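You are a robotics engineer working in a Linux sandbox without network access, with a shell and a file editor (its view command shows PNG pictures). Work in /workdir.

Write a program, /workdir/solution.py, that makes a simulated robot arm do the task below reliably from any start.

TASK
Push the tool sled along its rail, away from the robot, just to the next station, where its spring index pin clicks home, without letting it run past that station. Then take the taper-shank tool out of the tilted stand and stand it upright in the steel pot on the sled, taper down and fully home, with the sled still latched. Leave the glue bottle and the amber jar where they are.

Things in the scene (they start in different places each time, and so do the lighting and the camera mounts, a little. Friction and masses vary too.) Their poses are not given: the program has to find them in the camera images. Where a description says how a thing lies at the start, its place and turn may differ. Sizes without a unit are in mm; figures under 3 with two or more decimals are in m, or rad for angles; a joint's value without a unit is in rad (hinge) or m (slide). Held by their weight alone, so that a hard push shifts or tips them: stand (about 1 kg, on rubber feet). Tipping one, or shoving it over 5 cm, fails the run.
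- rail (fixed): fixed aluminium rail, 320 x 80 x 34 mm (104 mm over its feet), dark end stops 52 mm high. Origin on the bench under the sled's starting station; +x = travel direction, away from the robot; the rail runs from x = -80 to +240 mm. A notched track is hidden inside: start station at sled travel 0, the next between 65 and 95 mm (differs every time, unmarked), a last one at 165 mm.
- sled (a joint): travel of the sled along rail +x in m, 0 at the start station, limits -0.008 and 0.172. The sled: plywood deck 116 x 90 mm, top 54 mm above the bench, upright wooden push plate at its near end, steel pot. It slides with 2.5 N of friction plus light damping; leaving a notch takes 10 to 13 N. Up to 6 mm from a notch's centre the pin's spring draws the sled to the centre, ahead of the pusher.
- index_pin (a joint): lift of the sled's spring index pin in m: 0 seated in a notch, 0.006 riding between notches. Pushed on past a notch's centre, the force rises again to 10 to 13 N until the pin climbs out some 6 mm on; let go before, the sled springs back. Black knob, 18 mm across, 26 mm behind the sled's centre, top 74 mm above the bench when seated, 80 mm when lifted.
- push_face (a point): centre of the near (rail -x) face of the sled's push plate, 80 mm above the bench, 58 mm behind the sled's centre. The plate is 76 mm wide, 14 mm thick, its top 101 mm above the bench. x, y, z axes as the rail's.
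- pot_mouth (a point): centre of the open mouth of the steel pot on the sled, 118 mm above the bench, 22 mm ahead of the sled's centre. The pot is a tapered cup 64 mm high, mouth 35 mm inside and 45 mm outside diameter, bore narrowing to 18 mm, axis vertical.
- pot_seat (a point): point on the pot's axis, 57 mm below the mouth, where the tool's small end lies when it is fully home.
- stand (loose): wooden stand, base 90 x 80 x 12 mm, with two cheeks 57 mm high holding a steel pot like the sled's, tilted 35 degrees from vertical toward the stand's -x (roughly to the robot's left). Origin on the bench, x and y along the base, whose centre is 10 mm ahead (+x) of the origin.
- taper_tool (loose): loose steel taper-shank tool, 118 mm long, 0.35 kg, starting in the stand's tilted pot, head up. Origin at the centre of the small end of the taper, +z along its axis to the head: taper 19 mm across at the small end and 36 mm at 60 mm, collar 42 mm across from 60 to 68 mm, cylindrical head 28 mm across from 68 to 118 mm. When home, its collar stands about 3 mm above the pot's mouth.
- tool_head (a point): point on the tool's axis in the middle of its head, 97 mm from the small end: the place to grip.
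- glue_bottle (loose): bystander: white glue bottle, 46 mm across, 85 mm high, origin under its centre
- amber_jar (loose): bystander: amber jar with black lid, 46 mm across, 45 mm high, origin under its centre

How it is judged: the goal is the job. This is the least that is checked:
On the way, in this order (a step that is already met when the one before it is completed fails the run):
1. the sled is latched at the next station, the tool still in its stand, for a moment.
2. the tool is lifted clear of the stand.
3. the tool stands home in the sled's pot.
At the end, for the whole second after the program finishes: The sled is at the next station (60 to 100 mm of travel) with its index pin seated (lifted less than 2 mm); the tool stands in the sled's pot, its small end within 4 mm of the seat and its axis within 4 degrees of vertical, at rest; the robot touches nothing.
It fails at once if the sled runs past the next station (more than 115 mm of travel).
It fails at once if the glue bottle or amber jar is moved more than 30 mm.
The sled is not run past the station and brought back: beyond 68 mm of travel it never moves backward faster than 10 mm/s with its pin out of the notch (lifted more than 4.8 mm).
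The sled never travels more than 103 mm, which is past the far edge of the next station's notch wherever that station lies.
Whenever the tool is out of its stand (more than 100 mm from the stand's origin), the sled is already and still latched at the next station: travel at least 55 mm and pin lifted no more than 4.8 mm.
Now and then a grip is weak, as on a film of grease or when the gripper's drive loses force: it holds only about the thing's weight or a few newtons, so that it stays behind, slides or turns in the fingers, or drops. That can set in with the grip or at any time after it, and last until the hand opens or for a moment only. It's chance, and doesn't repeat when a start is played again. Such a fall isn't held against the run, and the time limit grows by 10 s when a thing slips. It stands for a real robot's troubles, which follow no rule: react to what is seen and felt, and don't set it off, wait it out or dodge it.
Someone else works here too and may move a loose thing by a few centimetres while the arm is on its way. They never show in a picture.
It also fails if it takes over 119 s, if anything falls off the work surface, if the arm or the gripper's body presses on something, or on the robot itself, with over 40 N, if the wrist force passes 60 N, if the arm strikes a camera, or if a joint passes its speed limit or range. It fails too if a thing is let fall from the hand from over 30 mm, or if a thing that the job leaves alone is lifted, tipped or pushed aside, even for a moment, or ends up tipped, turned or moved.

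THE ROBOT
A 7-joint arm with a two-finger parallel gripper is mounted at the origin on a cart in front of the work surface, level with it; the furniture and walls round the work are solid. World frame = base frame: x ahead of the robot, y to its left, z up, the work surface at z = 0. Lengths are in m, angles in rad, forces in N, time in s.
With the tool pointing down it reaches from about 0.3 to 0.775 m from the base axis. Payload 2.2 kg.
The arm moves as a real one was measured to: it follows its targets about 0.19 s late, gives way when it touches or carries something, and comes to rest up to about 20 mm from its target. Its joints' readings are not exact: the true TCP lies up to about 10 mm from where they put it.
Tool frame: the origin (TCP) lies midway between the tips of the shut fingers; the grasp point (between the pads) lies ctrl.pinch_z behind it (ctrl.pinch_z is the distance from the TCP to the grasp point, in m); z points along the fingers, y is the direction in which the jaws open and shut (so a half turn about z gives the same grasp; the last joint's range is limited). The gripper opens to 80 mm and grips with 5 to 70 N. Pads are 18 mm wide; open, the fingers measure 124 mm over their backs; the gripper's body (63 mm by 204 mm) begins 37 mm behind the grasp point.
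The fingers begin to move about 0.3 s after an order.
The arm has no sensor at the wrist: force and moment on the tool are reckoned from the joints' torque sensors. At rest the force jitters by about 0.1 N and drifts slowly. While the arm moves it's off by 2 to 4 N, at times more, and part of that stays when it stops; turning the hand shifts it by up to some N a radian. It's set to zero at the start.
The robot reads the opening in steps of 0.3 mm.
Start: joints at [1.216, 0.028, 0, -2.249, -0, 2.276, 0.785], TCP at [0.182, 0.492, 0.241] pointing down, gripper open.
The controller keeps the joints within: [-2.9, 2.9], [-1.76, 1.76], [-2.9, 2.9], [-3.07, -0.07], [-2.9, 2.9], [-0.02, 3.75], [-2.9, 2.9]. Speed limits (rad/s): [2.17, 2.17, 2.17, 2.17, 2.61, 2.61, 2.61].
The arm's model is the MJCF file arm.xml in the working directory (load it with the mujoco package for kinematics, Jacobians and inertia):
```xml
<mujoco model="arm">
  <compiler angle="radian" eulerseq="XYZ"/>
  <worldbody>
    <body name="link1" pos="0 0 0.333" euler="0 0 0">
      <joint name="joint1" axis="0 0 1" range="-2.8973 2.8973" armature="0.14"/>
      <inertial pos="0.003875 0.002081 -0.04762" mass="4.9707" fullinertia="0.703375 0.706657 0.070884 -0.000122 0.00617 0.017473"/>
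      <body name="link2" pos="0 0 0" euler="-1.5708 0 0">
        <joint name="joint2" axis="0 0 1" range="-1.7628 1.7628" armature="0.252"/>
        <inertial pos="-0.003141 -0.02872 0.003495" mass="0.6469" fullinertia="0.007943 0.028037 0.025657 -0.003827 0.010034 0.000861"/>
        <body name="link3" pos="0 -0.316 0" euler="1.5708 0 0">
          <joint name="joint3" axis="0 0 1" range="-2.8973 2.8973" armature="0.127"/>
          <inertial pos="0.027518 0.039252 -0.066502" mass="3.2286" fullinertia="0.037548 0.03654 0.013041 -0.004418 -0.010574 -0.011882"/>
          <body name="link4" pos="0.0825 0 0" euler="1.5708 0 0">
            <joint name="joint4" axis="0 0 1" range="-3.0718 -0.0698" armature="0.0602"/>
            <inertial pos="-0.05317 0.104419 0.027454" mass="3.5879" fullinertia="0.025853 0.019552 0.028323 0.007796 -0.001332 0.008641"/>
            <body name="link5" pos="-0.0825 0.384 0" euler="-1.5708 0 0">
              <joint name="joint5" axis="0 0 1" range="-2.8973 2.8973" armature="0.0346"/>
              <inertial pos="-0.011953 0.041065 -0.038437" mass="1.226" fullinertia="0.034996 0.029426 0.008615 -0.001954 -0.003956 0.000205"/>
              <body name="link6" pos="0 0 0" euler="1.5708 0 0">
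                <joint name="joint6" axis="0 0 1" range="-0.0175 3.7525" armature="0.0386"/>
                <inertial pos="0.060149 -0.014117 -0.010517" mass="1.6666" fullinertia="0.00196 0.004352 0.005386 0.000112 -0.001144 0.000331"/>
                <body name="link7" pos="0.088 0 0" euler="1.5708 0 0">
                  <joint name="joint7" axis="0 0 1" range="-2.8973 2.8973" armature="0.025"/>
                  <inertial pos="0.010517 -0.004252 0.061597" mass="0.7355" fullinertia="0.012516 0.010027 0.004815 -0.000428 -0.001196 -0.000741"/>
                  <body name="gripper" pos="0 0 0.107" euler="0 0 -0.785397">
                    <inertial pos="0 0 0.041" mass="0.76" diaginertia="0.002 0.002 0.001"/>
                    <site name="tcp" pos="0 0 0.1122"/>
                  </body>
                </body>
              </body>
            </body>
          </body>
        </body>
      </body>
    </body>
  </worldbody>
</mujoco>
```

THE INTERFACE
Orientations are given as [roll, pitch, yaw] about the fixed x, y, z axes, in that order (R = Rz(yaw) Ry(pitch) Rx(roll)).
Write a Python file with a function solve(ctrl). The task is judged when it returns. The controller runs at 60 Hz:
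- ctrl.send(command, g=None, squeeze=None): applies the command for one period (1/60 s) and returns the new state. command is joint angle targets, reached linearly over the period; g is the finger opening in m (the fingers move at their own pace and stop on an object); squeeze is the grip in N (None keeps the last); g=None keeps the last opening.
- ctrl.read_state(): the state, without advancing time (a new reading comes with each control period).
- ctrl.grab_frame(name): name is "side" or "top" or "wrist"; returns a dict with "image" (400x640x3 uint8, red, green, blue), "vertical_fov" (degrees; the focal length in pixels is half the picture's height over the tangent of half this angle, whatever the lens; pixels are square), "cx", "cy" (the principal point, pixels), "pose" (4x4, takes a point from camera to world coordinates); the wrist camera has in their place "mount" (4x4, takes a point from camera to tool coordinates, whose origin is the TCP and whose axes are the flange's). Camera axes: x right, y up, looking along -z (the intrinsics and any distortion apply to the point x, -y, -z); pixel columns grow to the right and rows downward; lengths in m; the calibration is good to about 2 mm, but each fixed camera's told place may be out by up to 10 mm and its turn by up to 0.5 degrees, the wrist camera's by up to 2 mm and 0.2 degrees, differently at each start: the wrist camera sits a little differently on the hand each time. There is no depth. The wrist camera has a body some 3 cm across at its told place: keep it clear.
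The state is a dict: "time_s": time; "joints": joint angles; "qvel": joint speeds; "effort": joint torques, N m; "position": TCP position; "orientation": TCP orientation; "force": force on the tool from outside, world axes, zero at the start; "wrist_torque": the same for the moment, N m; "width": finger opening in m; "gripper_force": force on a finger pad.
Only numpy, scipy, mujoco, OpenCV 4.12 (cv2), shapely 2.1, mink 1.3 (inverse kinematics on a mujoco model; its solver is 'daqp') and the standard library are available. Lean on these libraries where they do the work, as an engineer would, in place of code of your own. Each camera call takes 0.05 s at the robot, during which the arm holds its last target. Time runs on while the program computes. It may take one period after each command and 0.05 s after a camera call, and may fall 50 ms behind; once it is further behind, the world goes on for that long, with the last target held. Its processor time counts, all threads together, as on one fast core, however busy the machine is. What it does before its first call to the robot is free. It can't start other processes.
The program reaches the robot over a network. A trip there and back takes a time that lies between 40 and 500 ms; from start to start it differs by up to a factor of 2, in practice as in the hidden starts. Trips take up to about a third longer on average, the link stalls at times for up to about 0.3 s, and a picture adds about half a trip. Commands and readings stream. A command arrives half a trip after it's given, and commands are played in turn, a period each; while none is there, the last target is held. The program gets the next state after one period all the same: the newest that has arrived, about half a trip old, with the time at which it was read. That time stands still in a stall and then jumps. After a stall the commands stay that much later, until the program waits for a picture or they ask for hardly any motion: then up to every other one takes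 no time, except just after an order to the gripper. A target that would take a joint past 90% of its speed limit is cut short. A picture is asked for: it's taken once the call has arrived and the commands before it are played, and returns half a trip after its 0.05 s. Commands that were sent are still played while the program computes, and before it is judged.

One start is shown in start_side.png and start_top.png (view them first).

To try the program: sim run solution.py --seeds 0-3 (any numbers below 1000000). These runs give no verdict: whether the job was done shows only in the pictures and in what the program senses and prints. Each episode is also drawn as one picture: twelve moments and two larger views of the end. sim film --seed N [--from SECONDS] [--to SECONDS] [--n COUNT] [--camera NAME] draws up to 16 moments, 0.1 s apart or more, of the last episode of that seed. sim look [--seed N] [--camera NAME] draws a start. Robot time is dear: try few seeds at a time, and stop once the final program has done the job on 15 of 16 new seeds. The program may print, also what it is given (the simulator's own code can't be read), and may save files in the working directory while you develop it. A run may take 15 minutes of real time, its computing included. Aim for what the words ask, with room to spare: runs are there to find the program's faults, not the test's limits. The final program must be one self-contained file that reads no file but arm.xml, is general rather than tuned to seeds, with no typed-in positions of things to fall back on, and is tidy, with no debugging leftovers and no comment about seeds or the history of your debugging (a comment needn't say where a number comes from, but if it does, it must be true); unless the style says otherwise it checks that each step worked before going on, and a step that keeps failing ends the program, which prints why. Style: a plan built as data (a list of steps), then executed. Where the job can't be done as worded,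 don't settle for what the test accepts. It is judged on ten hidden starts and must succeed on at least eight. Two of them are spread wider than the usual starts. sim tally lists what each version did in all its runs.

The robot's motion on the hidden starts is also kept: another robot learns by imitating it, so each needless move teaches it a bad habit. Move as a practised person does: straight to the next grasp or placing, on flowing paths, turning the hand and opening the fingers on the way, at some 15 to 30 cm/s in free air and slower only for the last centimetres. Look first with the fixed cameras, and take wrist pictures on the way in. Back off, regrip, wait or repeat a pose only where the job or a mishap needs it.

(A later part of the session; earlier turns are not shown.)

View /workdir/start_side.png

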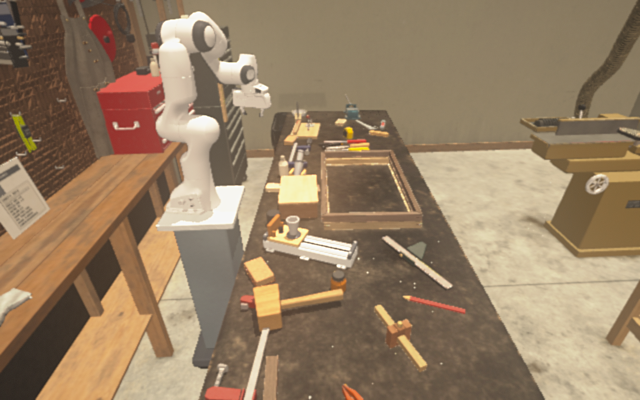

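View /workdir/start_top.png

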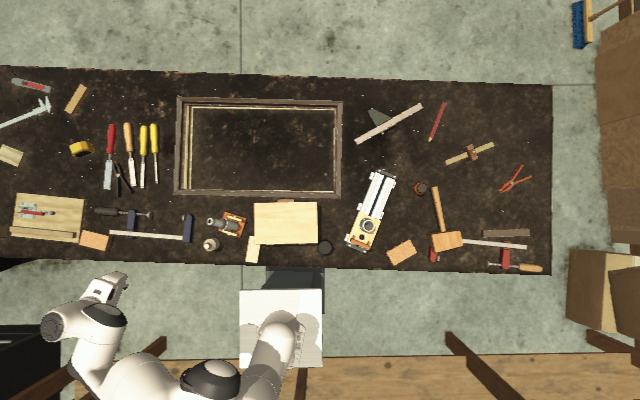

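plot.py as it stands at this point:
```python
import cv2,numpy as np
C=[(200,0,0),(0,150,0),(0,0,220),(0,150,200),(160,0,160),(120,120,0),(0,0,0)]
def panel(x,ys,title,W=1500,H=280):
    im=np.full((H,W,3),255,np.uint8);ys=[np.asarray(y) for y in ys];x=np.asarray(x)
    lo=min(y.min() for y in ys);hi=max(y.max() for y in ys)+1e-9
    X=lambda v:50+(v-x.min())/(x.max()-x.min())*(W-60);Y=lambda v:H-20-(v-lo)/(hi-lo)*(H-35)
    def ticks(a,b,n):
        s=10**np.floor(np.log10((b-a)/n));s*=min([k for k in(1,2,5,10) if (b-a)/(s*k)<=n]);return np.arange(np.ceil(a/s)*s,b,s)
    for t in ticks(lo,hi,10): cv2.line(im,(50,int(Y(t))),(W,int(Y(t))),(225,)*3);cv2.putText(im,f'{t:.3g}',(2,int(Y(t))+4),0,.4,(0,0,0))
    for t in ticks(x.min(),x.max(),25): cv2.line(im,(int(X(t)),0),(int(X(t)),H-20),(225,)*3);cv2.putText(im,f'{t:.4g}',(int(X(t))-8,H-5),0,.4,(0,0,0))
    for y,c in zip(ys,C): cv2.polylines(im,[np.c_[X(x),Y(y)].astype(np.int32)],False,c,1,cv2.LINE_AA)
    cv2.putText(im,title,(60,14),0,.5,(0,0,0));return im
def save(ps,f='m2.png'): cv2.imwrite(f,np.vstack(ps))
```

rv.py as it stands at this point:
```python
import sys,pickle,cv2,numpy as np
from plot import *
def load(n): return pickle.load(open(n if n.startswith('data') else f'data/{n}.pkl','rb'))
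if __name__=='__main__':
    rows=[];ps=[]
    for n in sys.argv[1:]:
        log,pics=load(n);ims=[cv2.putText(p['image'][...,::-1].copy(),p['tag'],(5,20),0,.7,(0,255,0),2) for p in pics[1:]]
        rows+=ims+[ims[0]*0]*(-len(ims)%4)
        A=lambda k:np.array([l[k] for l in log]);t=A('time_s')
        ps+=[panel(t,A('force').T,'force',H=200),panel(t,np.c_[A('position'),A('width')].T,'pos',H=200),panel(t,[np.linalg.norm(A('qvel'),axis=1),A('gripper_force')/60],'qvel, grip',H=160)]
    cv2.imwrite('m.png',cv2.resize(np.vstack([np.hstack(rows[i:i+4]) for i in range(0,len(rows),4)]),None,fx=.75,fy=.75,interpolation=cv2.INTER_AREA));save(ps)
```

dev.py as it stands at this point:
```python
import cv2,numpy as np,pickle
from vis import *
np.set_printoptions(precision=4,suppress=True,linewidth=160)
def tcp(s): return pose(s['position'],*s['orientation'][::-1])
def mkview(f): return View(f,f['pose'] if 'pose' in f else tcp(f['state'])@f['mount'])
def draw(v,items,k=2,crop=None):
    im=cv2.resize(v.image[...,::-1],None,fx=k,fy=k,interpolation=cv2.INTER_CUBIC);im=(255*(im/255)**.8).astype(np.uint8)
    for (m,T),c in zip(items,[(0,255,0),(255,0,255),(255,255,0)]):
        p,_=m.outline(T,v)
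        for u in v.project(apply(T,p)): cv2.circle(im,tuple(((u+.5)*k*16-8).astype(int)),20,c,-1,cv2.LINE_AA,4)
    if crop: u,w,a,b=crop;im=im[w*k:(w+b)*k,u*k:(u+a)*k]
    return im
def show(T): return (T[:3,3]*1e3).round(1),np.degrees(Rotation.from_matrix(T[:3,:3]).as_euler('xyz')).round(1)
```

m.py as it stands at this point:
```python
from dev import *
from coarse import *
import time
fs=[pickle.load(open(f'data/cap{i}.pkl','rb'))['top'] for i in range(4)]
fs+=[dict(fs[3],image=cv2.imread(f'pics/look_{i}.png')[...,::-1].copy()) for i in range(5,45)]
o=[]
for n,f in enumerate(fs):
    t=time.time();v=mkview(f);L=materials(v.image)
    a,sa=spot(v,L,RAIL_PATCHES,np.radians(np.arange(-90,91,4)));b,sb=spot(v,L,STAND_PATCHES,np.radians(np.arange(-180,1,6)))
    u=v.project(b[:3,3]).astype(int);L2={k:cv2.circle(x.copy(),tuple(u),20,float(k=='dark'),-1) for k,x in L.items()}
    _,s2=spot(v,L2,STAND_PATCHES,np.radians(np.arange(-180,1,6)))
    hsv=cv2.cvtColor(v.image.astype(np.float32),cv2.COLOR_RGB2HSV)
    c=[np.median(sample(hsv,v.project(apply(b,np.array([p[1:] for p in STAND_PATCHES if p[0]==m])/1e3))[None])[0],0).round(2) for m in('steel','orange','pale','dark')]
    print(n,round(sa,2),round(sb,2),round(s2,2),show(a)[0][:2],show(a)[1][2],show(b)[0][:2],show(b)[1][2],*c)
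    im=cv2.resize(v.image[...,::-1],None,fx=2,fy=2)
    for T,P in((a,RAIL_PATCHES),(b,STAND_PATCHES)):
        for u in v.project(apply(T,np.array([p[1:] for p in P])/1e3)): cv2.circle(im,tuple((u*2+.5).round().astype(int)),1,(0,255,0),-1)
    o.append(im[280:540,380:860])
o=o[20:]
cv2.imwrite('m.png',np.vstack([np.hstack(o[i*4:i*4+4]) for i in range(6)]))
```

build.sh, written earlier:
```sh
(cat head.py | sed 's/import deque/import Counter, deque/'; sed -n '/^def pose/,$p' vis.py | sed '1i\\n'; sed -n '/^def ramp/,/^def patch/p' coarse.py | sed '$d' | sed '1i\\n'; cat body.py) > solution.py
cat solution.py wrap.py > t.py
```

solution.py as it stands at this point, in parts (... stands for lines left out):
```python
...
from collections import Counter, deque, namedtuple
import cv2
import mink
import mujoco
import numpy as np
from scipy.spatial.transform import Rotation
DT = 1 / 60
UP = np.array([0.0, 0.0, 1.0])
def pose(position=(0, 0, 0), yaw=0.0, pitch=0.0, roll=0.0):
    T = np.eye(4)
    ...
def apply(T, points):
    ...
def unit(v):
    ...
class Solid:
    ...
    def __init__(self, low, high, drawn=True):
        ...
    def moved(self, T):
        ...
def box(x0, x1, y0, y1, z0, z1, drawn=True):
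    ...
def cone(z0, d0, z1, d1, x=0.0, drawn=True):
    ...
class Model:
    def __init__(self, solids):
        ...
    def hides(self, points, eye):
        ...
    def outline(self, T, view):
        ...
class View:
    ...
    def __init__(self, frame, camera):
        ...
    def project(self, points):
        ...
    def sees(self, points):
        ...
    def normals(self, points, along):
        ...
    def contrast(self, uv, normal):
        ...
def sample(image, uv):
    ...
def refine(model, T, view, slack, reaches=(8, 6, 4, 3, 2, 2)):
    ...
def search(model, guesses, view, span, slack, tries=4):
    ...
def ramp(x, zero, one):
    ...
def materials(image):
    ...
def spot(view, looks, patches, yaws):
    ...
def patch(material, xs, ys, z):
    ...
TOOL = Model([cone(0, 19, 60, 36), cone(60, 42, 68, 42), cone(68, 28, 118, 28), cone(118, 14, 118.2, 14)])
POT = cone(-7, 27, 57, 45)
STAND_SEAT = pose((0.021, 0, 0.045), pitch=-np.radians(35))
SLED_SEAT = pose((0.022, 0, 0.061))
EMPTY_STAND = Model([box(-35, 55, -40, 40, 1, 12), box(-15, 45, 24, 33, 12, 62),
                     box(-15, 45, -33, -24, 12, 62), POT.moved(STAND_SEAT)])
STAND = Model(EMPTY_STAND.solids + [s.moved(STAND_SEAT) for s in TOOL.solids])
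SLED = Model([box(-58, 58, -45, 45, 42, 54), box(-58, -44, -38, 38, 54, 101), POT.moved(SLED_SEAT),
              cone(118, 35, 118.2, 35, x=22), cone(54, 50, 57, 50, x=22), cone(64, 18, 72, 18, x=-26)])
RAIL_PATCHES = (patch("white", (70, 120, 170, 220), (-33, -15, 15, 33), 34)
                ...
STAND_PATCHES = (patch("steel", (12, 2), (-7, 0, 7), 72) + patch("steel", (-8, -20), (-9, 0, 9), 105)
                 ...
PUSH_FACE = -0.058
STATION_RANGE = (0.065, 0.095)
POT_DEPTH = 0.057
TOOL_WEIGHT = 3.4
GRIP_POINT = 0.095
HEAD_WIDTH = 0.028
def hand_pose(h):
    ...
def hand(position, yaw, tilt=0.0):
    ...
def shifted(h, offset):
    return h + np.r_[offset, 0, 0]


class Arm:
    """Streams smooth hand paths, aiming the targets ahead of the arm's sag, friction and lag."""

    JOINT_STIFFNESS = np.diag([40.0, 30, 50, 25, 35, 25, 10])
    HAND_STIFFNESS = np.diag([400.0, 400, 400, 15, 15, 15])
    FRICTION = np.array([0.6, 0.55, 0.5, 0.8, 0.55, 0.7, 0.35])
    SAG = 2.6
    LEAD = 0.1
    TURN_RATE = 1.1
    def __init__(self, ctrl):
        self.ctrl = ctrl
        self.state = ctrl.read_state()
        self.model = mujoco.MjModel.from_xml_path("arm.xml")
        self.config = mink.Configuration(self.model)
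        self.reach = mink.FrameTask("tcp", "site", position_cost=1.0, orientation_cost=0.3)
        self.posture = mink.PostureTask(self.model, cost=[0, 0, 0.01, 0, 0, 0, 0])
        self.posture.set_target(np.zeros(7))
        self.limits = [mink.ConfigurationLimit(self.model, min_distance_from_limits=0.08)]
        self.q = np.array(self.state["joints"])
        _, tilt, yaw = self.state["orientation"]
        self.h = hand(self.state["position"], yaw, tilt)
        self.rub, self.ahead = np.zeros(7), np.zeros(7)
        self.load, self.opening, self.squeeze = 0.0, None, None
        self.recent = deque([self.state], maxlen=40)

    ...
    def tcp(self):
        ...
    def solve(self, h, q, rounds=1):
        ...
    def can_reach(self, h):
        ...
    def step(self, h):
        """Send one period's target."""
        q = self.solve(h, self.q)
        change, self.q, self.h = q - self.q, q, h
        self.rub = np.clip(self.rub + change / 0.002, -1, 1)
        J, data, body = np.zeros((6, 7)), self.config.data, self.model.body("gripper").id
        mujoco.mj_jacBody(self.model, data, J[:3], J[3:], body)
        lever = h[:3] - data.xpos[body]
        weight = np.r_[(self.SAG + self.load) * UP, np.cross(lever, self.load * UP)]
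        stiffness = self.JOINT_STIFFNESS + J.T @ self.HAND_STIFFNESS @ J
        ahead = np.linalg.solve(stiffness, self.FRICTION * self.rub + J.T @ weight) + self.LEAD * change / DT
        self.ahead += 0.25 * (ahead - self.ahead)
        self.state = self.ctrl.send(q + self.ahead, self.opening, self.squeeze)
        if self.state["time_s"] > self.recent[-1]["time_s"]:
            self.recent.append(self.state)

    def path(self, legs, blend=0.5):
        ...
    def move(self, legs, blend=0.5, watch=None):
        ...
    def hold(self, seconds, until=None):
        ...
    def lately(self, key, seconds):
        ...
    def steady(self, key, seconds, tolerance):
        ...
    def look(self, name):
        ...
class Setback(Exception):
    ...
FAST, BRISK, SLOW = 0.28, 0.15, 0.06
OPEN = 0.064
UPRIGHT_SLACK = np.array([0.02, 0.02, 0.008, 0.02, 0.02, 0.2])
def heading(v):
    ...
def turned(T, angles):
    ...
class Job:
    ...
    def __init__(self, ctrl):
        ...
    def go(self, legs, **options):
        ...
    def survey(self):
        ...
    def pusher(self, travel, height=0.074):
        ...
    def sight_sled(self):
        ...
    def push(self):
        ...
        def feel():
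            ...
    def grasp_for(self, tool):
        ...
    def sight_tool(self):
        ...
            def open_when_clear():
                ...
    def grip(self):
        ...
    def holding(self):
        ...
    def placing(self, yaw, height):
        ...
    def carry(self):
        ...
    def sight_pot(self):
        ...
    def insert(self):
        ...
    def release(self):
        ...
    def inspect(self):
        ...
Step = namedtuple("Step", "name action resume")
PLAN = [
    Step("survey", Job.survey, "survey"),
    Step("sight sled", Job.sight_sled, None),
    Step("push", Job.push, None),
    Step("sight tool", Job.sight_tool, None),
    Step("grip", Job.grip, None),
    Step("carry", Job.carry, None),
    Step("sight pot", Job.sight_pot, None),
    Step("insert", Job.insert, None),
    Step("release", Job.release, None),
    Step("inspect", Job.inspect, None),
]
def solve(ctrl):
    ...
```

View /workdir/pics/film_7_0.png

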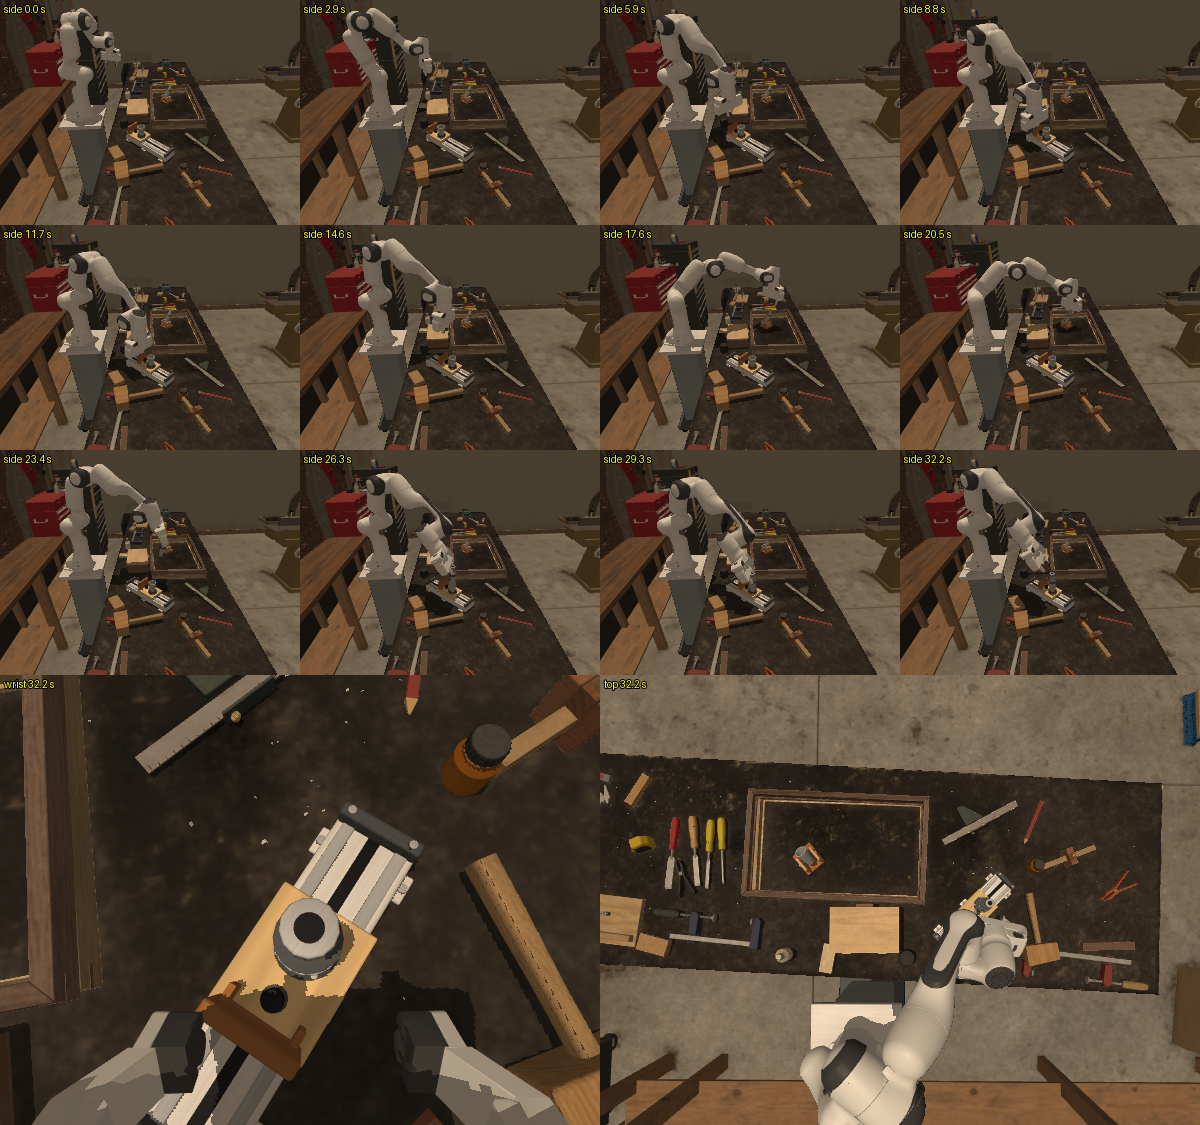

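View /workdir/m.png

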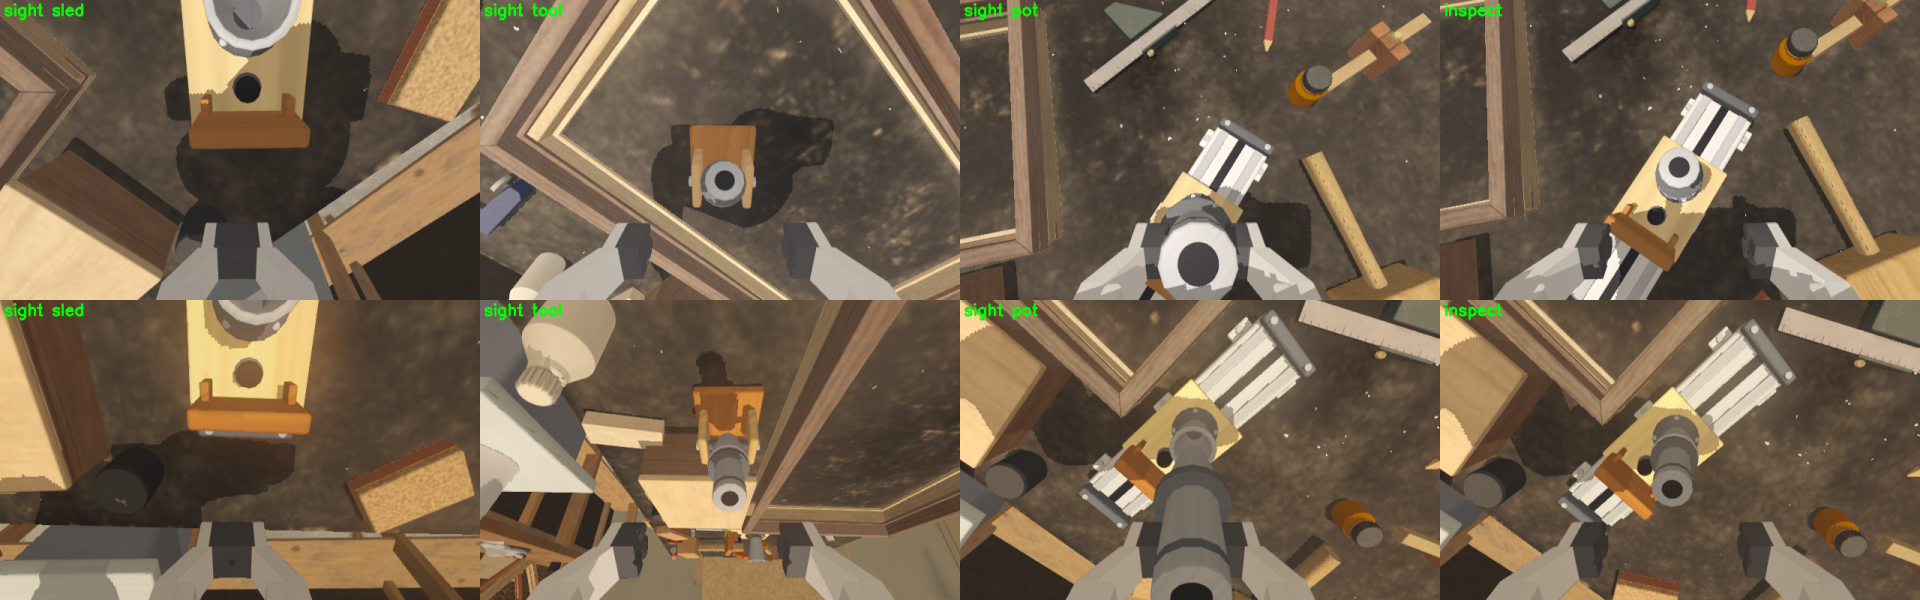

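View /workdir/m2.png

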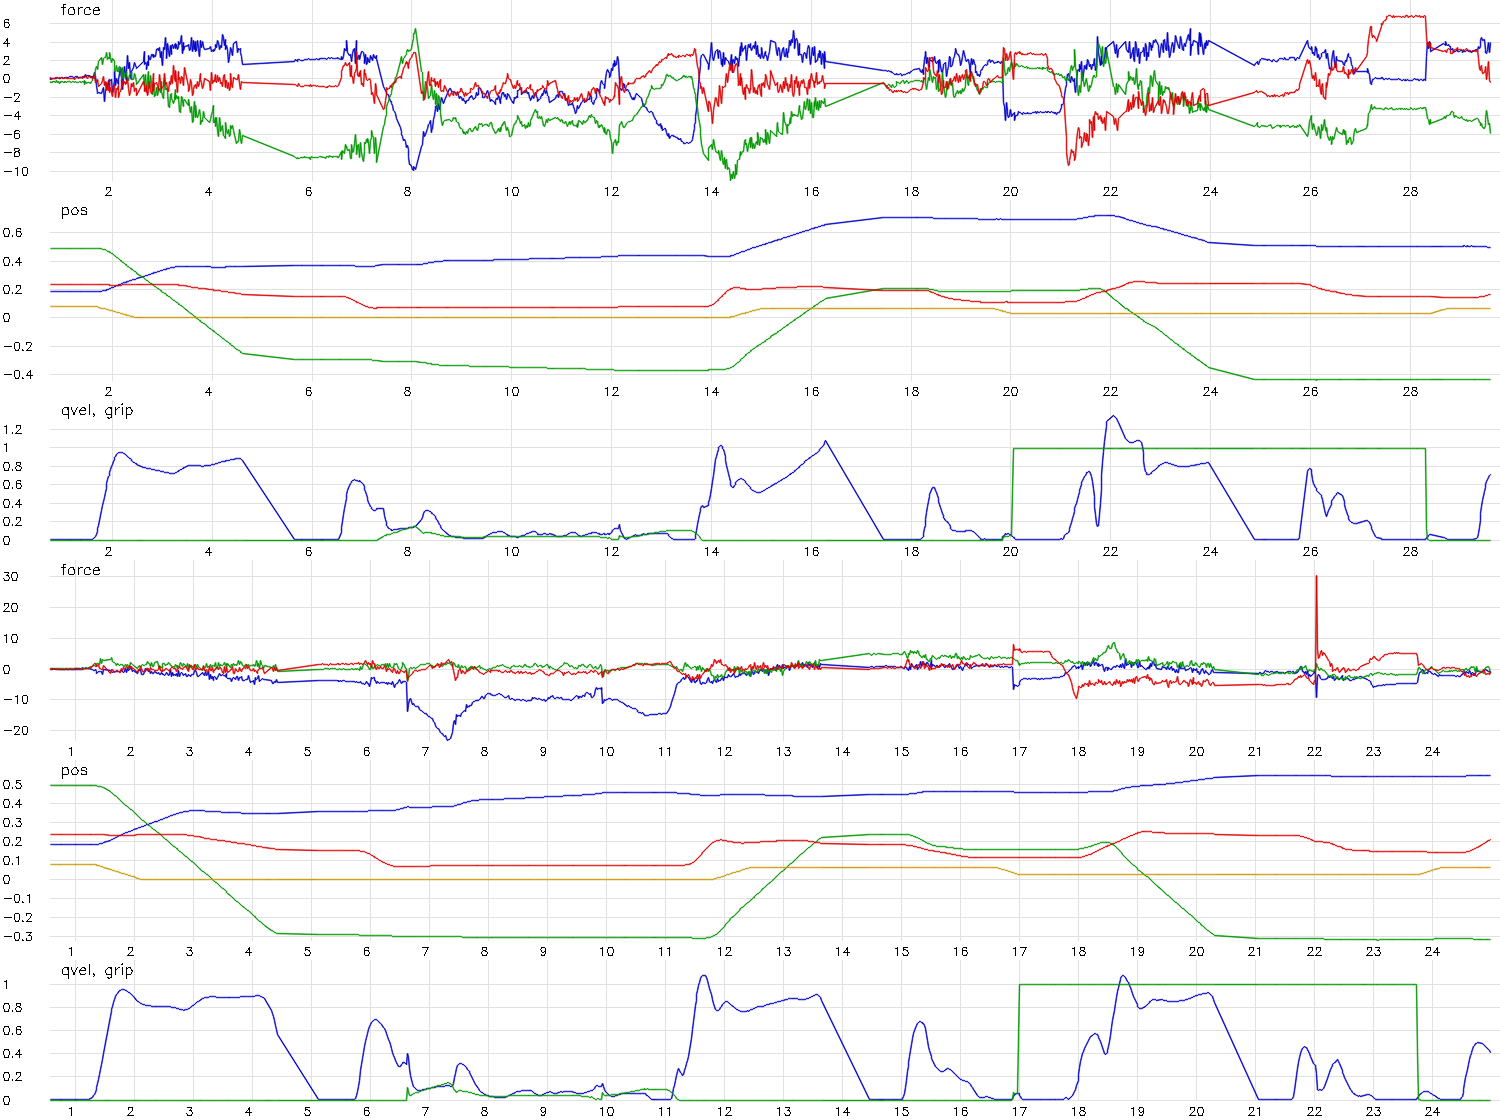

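```bash
cd /workdir; cat > idf.py <<'E'
import pickle,mujoco,numpy as np,sys,glob
from scipy.optimize import least_squares
np.set_printoptions(precision=3,suppress=True,linewidth=170)
m=mujoco.MjModel.from_xml_path('arm.xml');d=mujoco.MjData(m);b=m.body('gripper').id
Kq=np.array([40,30,50,25,35,25,10.])
def jac(q):
    d.qpos[:]=q;mujoco.mj_forward(m,d);J=np.zeros((6,7));mujoco.mj_jacBody(m,d,J[:3],J[3:],b);return J
for n in ['r14637996097','r14632906886']:
    log,pics=pickle.load(open(f'data/{n}.pkl','rb'))
    t=np.array([l['time_s'] for l in log])
    for p in pics[1:]:
        s=p['state'];i=np.searchsorted(t,s['time_s']-.01)-1;l=log[i]
        J=jac(s['joints']);K=np.diag(Kq)+J.T@np.diag([400]*3+[15]*3)@J
        dq=l['qd']-log[i-30]['qd'];ld=2.6+3.4*(p['tag']=='sight pot')
        print(p['tag'],'\n dir',np.sign(dq)*(abs(dq)>.002),'err',s['joints']-l['qd'],'\n tau',K@(l['cmd']-s['joints'])-J[2]*ld, s['qvel'])
E
python idf.py
```

```text
sight sled 
 dir [-1.  1.  1.  1. -0.  0.  1.] err [-0.009  0.022  0.005  0.015 -0.005  0.008 -0.004] 
 tau [ 0.019 -0.677  0.556  0.185  0.757  0.395  0.464] [-0.     0.     0.001 -0.    -0.     0.001  0.   ]
sight tool 
 dir [ 1.  1. -1.  1.  0. -1. -1.] err [ 0.009  0.015 -0.011  0.015  0.     0.005  0.001] 
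 tau [ 0.11  -0.738 -0.015  0.689 -0.035 -0.948 -0.36 ] [-0.  0.  0. -0.  0.  0. -0.]
sight pot 
 dir [-1.  1.  0.  1.  1.  1. -1.] err [-0.012  0.012  0.011  0.01   0.006  0.001 -0.022] 
 tau [ 0.056 -0.591  0.139  0.86   0.543  0.8    0.069] [-0.     0.001 -0.001  0.001  0.001  0.005 -0.001]
inspect 
 dir [-1. -1.  1. -1. -1. -1.  1.] err [-0.001 -0.007 -0.001 -0.003 -0.005 -0.006 -0.001] 
 tau [-0.634  0.218  0.5   -1.023 -0.284 -0.557  0.452] [ 0.    -0.001  0.    -0.     0.    -0.    -0.001]
sight sled 
 dir [-1.  1.  1.  1.  0.  0. -1.] err [-0.013  0.025  0.007  0.017 -0.003  0.007 -0.011] 
 tau [ 0.252 -0.861  0.489  0.191  0.757  0.447 -0.116] [-0.001  0.001 -0.001 -0.001  0.     0.    -0.   ]
sight tool 
 dir [ 1.  1. -1.  1. -1. -1. -1.] err [ 0.012  0.02  -0.013  0.016 -0.004 -0.     0.002] 
 tau [ 0.318 -1.012  0.331  0.605 -0.297 -0.738 -0.384] [ 0.002 -0.001  0.002 -0.     0.     0.001 -0.001]
sight pot 
 dir [-1.  1.  1.  1.  1. -1. -1.] err [-0.012  0.02   0.01   0.015  0.007  0.005 -0.021] 
 tau [-0.104 -1.493 -0.026  0.98   0.34  -0.824  0.096] [ 0.002  0.001  0.002  0.     0.001 -0.    -0.001]
inspect 
 dir [-0. -1.  0.  1. -0. -1.  0.] err [-0.002  0.004  0.003  0.018  0.004 -0.014 -0.007] 
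 tau [-0.692  0.287 -0.116 -0.709 -0.707 -0.635  0.495] [-0.     0.    -0.    -0.    -0.001 -0.    -0.001]
```

```bash
cd /workdir; cat > fsim.py <<'E'
import pickle,mujoco,numpy as np
from scipy.optimize import least_squares
from multiprocessing import Pool
np.set_printoptions(precision=3,suppress=True,linewidth=170)
m=mujoco.MjModel.from_xml_path('arm.xml');d=mujoco.MjData(m);b=m.body('gripper').id
m.opt.gravity[:]=0;m.opt.timestep=1/240;m.dof_solimp[:,:2]=.9999;m.dof_solref[:,0]=.0084;m.opt.integrator=3
Kq=np.array([40,30,50,25,35,25,10.]);Dq=np.array([4,6,5,5,3,2,1.])
P0=np.r_[400,15,37,2,2.6,0.0,[.6,.55,.5,.8,.55,.7,.35],[1]*7,[1]*7,.03]
def sim(p,q0,cmd,load=0):
    mujoco.mj_resetData(m,d);d.qpos[:]=q0;m.dof_frictionloss[:]=abs(p[6:13]);m.dof_damping[:]=Dq*abs(p[20:27])
    kx=np.r_[[p[0]]*3,[p[1]]*3];dx=np.r_[[p[2]]*3,[p[3]]*3];kq=Kq*p[13:20];J=np.zeros((6,7));out=[];c=cmd[0].copy();al=1/240/(abs(p[27])+1/240)
    mujoco.mj_forward(m,d)
    for k,ck in enumerate(cmd):
        mujoco.mj_jacBody(m,d,J[:3],J[3:],b);K=np.diag(kq)+J.T*kx@J;B=J.T*dx@J;R=d.xmat[b].reshape(3,3)
        l=R@[p[5],0,.05]*p[4]+R[:,2]*.15*load;g=J.T@np.array([0,0,p[4]+load,l[1],-l[0],0])
        for _ in range(4):
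            c+=al*(ck-c);d.qfrc_applied[:]=K@(c-d.qpos)-B@d.qvel-g;mujoco.mj_step(m,d)
        out.append(d.qpos.copy())
    return np.array(out)
def segments():
    S=[]
    for n in ['ex','r14637996097','r14632906886']:
        log,pics=pickle.load(open(f'data/{n}.pkl','rb'));t=np.array([l['time_s'] for l in log]);pt=[p['state']['time_s'] for p in pics]
        for a,e,p in zip(pics[:-1],pics[1:],pics[1:]):
            L=[l for l in log if a['state']['time_s']<=l['time_s']<e['state']['time_s']-.01];tg={l['tag'] for l in L}
            if len(L)<60 or (n=='ex' and 14<L[0]['time_s']<29): continue
            end=e['state']['joints'];load=0
            if 'push' in tg and n!='ex':
                L=L[:50];end=None
            if 'grip' in tg: L=[l for l in L if l['tag']=='grip' and l['width']>.035];end=None
            if 'insert' in tg: L=L[:65];end=None;load=3.4
            S.append(dict(t=np.array([l['time_s'] for l in L])-a['state']['time_s'],q=np.array([l['joints'] for l in L]),c=np.array([l['cmd'] for l in L]),q0=a['state']['joints'],end=end,load=load,n=n))
    return S
S=segments()
def segres(p,s):
    o=sim(p,s['q0'],np.vstack([s['c'],[s['c'][-1]]*25]),s['load']);ts=np.arange(len(o))/60
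    # the link's delay varies: match each reading to the nearest simulated moment, within a smooth delay
    f=lambda tt:np.stack([np.interp(tt,ts,o[:,j]) for j in range(7)],-1)
    dl=min(np.arange(.15,1,.01),key=lambda x:np.log1p((np.abs(f(s['t']-x)-s['q']).sum(1)/.02)).sum())
    tt=s['t']-dl
    for _ in range(3):
        v=(f(tt+.005)-f(tt-.005))/.01;e=s['q']-f(tt);tt=tt+((e*v).sum(1)-.004*(tt-s['t']+dl))/((v*v).sum(1)+.004)
    r=(s['q']-f(tt))[::4].ravel()
    return np.r_[r,4*(o[-1]-s['end'])] if s['end'] is not None else r
def res(p): return np.r_[np.concatenate([segres(p,s) for s in S]),.01*(p[13:20]-1),.003*(p[20:27]-1)]
if __name__=='__main__':
    step=np.r_[15,.6,2,.15,.1,.005,[.03]*7,[.04]*7,[.06]*7,.006]
    with Pool(4) as pool:
        def jac(p):
            R=pool.map(res,[p+s*k*np.eye(len(p))[i] for i,s in enumerate(step) for k in (1,-1)]);return np.array([(R[2*i]-R[2*i+1])/2/s for i,s in enumerate(step)]).T
        print(np.std(res(P0)))
        r=least_squares(res,P0,jac,x_scale=step,loss='soft_l1',f_scale=.003,max_nfev=12)
    x=r.x;print(np.std(r.fun),x[:6],x[6:13],x[13:20],x[20:27],x[27],sep='\n');np.save('fit.npy',x)
    for s in S:
        if s['end'] is not None: print(s['n'],segres(x,s)[-7:]/4)
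E
export OMP_NUM_THREADS=1; time python fsim.py
```

```text
0.0044335681736260395
0.0020213925019839122
[510.316  17.903  68.255   2.978   4.185  -0.018]
[0.217 0.715 0.284 0.671 0.633 0.75  0.438]
[0.51  0.058 0.253 0.974 0.957 0.914 0.844]
[0.778 0.286 0.703 1.295 1.29  1.15  0.909]
0.0006891918385054036
ex [-0.002 -0.001  0.    -0.002 -0.    -0.002 -0.   ]
ex [-0.001  0.002 -0.    -0.001 -0.     0.    -0.   ]
ex [-0.001 -0.002  0.    -0.002  0.     0.     0.   ]
ex [-0.003 -0.    -0.    -0.006  0.     0.001 -0.   ]
ex [ 0.003 -0.001  0.    -0.002 -0.    -0.001  0.003]
ex [ 0.001 -0.002 -0.    -0.004  0.001  0.001  0.003]
ex [-0.     0.004  0.001  0.     0.001  0.001  0.003]
r14637996097 [ 0.     0.002  0.    -0.003  0.003  0.001  0.001]
r14632906886 [ 0.004 -0.001 -0.002 -0.005  0.003  0.002  0.003]

real	0m33.235s
user	1m48.136s
sys	0m0.142s
```

```bash
cd /workdir; export OMP_NUM_THREADS=1; sed -i 's/\[1\]\*7,\[1\]\*7,.03\]/[1]*7,[1]*7,.03,0.]/; s/mujoco.mj_jacBody(m,d,J\[:3\],J\[3:\],b);K=np.diag(kq)+J.T\*kx@J;B=J.T\*dx@J;R=d.xmat\[b\].reshape(3,3)/R=d.xmat[b].reshape(3,3);mujoco.mj_jac(m,d,J[:3],J[3:],d.xpos[b]+R[:,2]*p[28],b);K=np.diag(kq)+J.T*kx@J;B=J.T*dx@J/; s/\[.06\]\*7,.006\]/[.06]*7,.006,.01]/; s/max_nfev=12/max_nfev=25/; s/x\[27\],sep/x[27:],sep/; s/least_squares(res,P0,/least_squares(res,np.r_[np.load("fit.npy")[:27],.015,0.],/' fsim.py; time python fsim.py
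```

```text
0.0044335681736260395
0.001951091119603014
[482.942  27.565  57.283   4.287   4.417  -0.005]
[0.339 0.806 0.476 0.72  1.159 1.123 0.623]
[0.793 0.354 0.496 1.105 1.722 1.357 1.175]
[1.178 0.547 0.683 1.296 2.192 1.663 1.091]
[0.    0.082]
ex [-0.001 -0.001  0.    -0.002 -0.    -0.001 -0.   ]
ex [ 0.     0.001 -0.    -0.    -0.    -0.    -0.   ]
ex [-0.    -0.002  0.    -0.     0.    -0.001  0.   ]
ex [-0.003 -0.001 -0.    -0.008  0.     0.    -0.   ]
ex [ 0.002 -0.001  0.001 -0.004 -0.    -0.001  0.003]
ex [ 0.    -0.    -0.001 -0.002  0.    -0.001  0.003]
ex [-0.001  0.003 -0.    -0.     0.     0.002  0.002]
r14637996097 [-0.     0.001  0.    -0.001  0.004  0.     0.002]
r14632906886 [ 0.005 -0.001 -0.002 -0.002  0.002  0.     0.003]

real	0m54.189s
user	3m1.788s
sys	0m0.166s
```

```bash
cd /workdir; python - <<'E'
s=open('body.py').read()
a=s.index("    JOINT_STIFFNESS");b=s.index("    TURN_RATE")
s=s[:a]+'''    JOINT_STIFFNESS = np.diag([28.0, 8, 20, 26, 50, 30, 10.5])
    JOINT_DAMPING = np.diag([4.0, 2.8, 3.4, 6.3, 5.5, 2.9, 1.0])
    HAND_STIFFNESS = np.diag([480.0, 480, 480, 24, 24, 24])
    HAND_DAMPING = np.diag([58.0, 58, 58, 3.7, 3.7, 3.7])
    FRICTION = np.array([0.3, 0.72, 0.38, 0.66, 0.9, 0.92, 0.52])
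    SAG = 4.2
'''+s[b:]
a=s.index("        change, self.q, self.h");b=s.index("        self.state = self.ctrl.send")
s=s[:a]+'''        speed = (q - self.q) / DT
        surge = (speed - self.speed) / DT
        self.h, self.q, self.speed = h, q, speed
        self.rub = np.clip(self.rub + speed * DT / 0.002, -1, 1)
        data, J, inertial = self.config.data, np.zeros((6, 7)), np.zeros(7)
        centre = apply(hand_pose(h), -0.05 * UP)
        mujoco.mj_jac(self.model, data, J[:3], J[3:], centre, self.model.body("gripper").id)
        mujoco.mj_makeM(self.model, data)
        mujoco.mj_mulM(self.model, data, inertial, surge)
        weight = np.r_[(self.SAG + self.load) * UP, np.cross(h[:3] - centre, 1.5 * self.load * UP)]
        damping = self.JOINT_DAMPING + J.T @ self.HAND_DAMPING @ J
        torque = 0.8 * inertial + 0.8 * damping @ speed + self.FRICTION * self.rub + J.T @ weight
        ahead = np.linalg.solve(self.JOINT_STIFFNESS + J.T @ self.HAND_STIFFNESS @ J, torque)
        self.ahead += 0.4 * (ahead - self.ahead)
'''+s[b:]
s=s.replace("self.rub, self.ahead = np.zeros(7), np.zeros(7)","self.speed, self.rub, self.ahead = np.zeros((3, 7))")
open('body.py','w').write(s)
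E
sh build.sh; cat > ffs.py <<'E'
import fsim,solution as S,numpy as np,mujoco
from scipy.spatial.transform import Rotation
fit2=np.load('fit.npy');fit1=np.r_[510,17.9,68,2.98,4.185,-.018,.217,.715,.284,.671,.633,.75,.438,.51,.058,.253,.974,.957,.914,.844,.778,.286,.703,1.295,1.29,1.15,.909,0,0]
q0=np.array([1.216,.0349,0,-2.248,0,2.276,.785])
class C:
    def __init__(s): s.c=[];s.s=dict(joints=q0,position=np.array([.1822,.4919,.2376]),orientation=[np.pi,.0068,1.216],time_s=0)
    def read_state(s): return s.s
    def send(s,q,g,f): s.c.append(q);return s.s
c=C();a=S.Arm(c);marks=[];H=[];st=a.step
def step(h): st(h);H.append(h)
a.step=step
def mv(legs,**k):
    a.move(legs,**k);a.hold(.2);n=len(c.c);a.hold(.6);marks.append((n+2,len(c.c)-1,a.h))
h=S.hand
mv([(h([.37,.1,.24],.3),.28),(h([.36,-.29,.155],-.5),.28)],blend=.7)
mv([(h([.36,-.29,.074],-.5),.15)],blend=.3)
mv([(h([.36,-.29,.19],-.5),.28),(h([.44,.24,.19],1.4,.6),.28)])
mv([(h([.45,.21,.15],1.4,.6),.15),(h([.45,.19,.125],1.4,.6),.1),(h([.45,.18,.11],1.4,.6),.06)],blend=.35)
mv([(h([.45,.22,.17],1.4,.6),.15),(h([.47,.1,.25],1.1,.45),.28),(h([.53,-.35,.24],.3),.28)])
mv([(h([.533,-.348,.215],.3),.1),(h([.533,-.348,.17],.3),.1),(h([.533,-.348,.15],.3),.04)],blend=.3)
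from plot import *
ps=[]
for p in (fit1,fit2):
    o=fsim.sim(p,q0,np.array(c.c));P=[]
    for q in o: fsim.d.qpos[:]=q;mujoco.mj_kinematics(fsim.m,fsim.d);P.append(fsim.d.site_xpos[0].copy())
    P=np.array(P)
    for i,j,hh in marks: print(((P[j]-hh[:3])*1e3).round(1),'creep',((P[j]-P[i])*1e3).round(1))
    ps.append(panel(np.arange(len(P))/60,((P-np.array(H)[:,:3])*1e3).T,'err'))
ps.append(panel(np.arange(len(P)-1)/60,np.diff(c.c,axis=0).T*60,'cmd speed'));save(ps)
E
python ffs.py
```

View /workdir/m2.png

```text
[-0.2  0.1 -1.5] creep [ 0. -0.  0.]
[-0.2  0.1 -1.9] creep [ 0.1 -0.   0. ]
[ 0.5  1.3 -0.8] creep [ 0. -0.  0.]
[-0.4 -0.2 -0.6] creep [-0.  0. -0.]
[-1.  -0.7 -0.7] creep [0. 0. 0.]
[-0.1  0.9 -0.4] creep [ 0.  0. -0.]
[ 0.4 -0.6 -0.3] creep [ 0. -0.  0.]
[ 0.4 -0.5 -0.7] creep [ 0. -0.  0.]
[ 0.4  0.5 -0.8] creep [ 0. -0.  0.]
[ 0.7 -0.3  0. ] creep [ 0.  0. -0.]
[ 0.7 -0.3 -0.4] creep [0. 0. 0.]
[ 0.3  0.2 -0.1] creep [ 0.  0. -0.]
```

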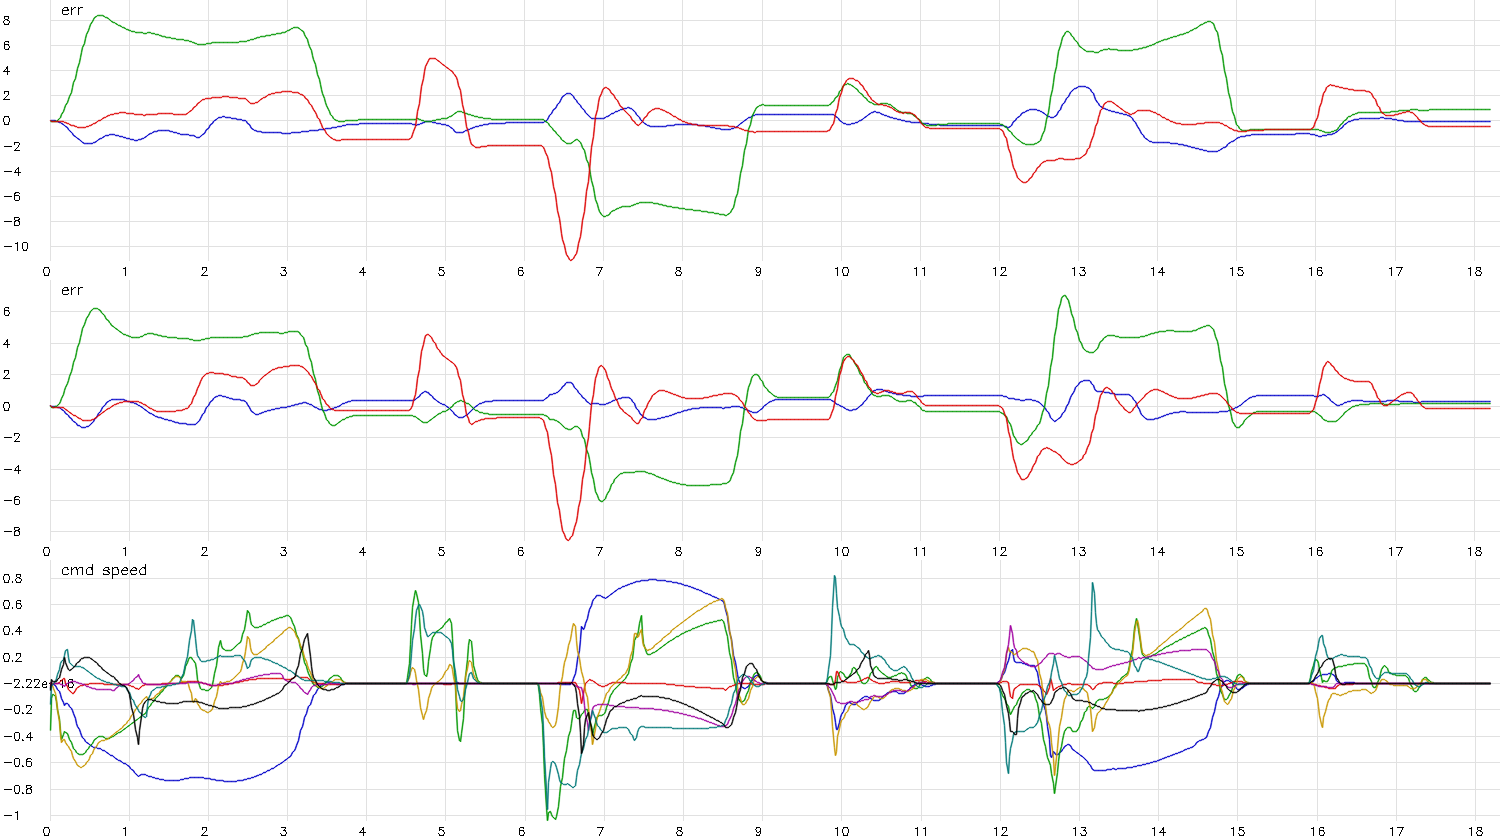

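```bash
cd /workdir; cat > pv.py <<'E'
import sys;from rv import *
ps=[]
for n in sys.argv[1:]:
    log,pics=load(n);i=[k for k,l in enumerate(log) if l['tag']=='push'];L=log[i[0]+60:i[-1]+60]
    A=lambda k:np.array([l[k] for l in L]);y=L[0]['h'][3];ex=np.array([np.cos(y),np.sin(y),0]);t=A('time_s')
    x=A('position')@ex*1e3;xc=A('h')[:,:3]@ex*1e3;F=-A('force')@ex
    ps+=[np.hstack([panel(t,[F-F[:5].mean(),(xc-x).clip(-5,50),A('gripper_force'),(x-x[0])/3],n+' F, lead, pad, x/3',W=1000,H=300),panel(x-x[0],[F-F[:5].mean(),A('gripper_force')],'vs x',W=700,H=300)])]
save(ps)
E
python pv.py r14637996097 r14632906886
cat > m.py <<'E'
from solution import *
from dev import draw,show,tcp
from rv import load
def mk(f): return View(f,f['pose'] if 'pose' in f else tcp(f['state'])@f['mount'])
o=[]
for n in ['r14637996097','r14632906886']:
    log,pics=load(n);k=pics[3]['know'];k4=pics[4]['know']
    o.append(np.hstack([draw(mk(pics[2]),[(EMPTY_STAND,k['stand']),(TOOL,k['tool'])],3,(220,90,200,230)),draw(mk(pics[3]),[(SLED,k4['sled']),(TOOL,tcp(pics[3]['state'])@k4['held'])],2,(160,55,320,345))]))
    print(show(np.linalg.inv(k['stand']@STAND_SEAT)@k['tool']),show(k['stand']),show(k4['sled']))
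cv2.imwrite('m.png',np.vstack(o))
E
python m.py
```

View /workdir/m2.png

View /workdir/m.png

```text
(array([ 0. , -0.1, -0. ]), array([-0.1, -0. , -0. ])) (array([671.1, 163.3,   0.6]), array([   0.7,   -0.3, -137.9])) (array([ 482.5, -420.4,    2.7]), array([ -0.1,   0.1, -44.8]))
(array([ 0.3,  0.1, -0.2]), array([ 0.1, -0.1, -0. ])) (array([460.4, 128.4,   1.8]), array([  0.8,  -0.5, -88.3])) (array([ 522.3, -308.9,    1.2]), array([-0.4, -0.4, -3.3]))
```

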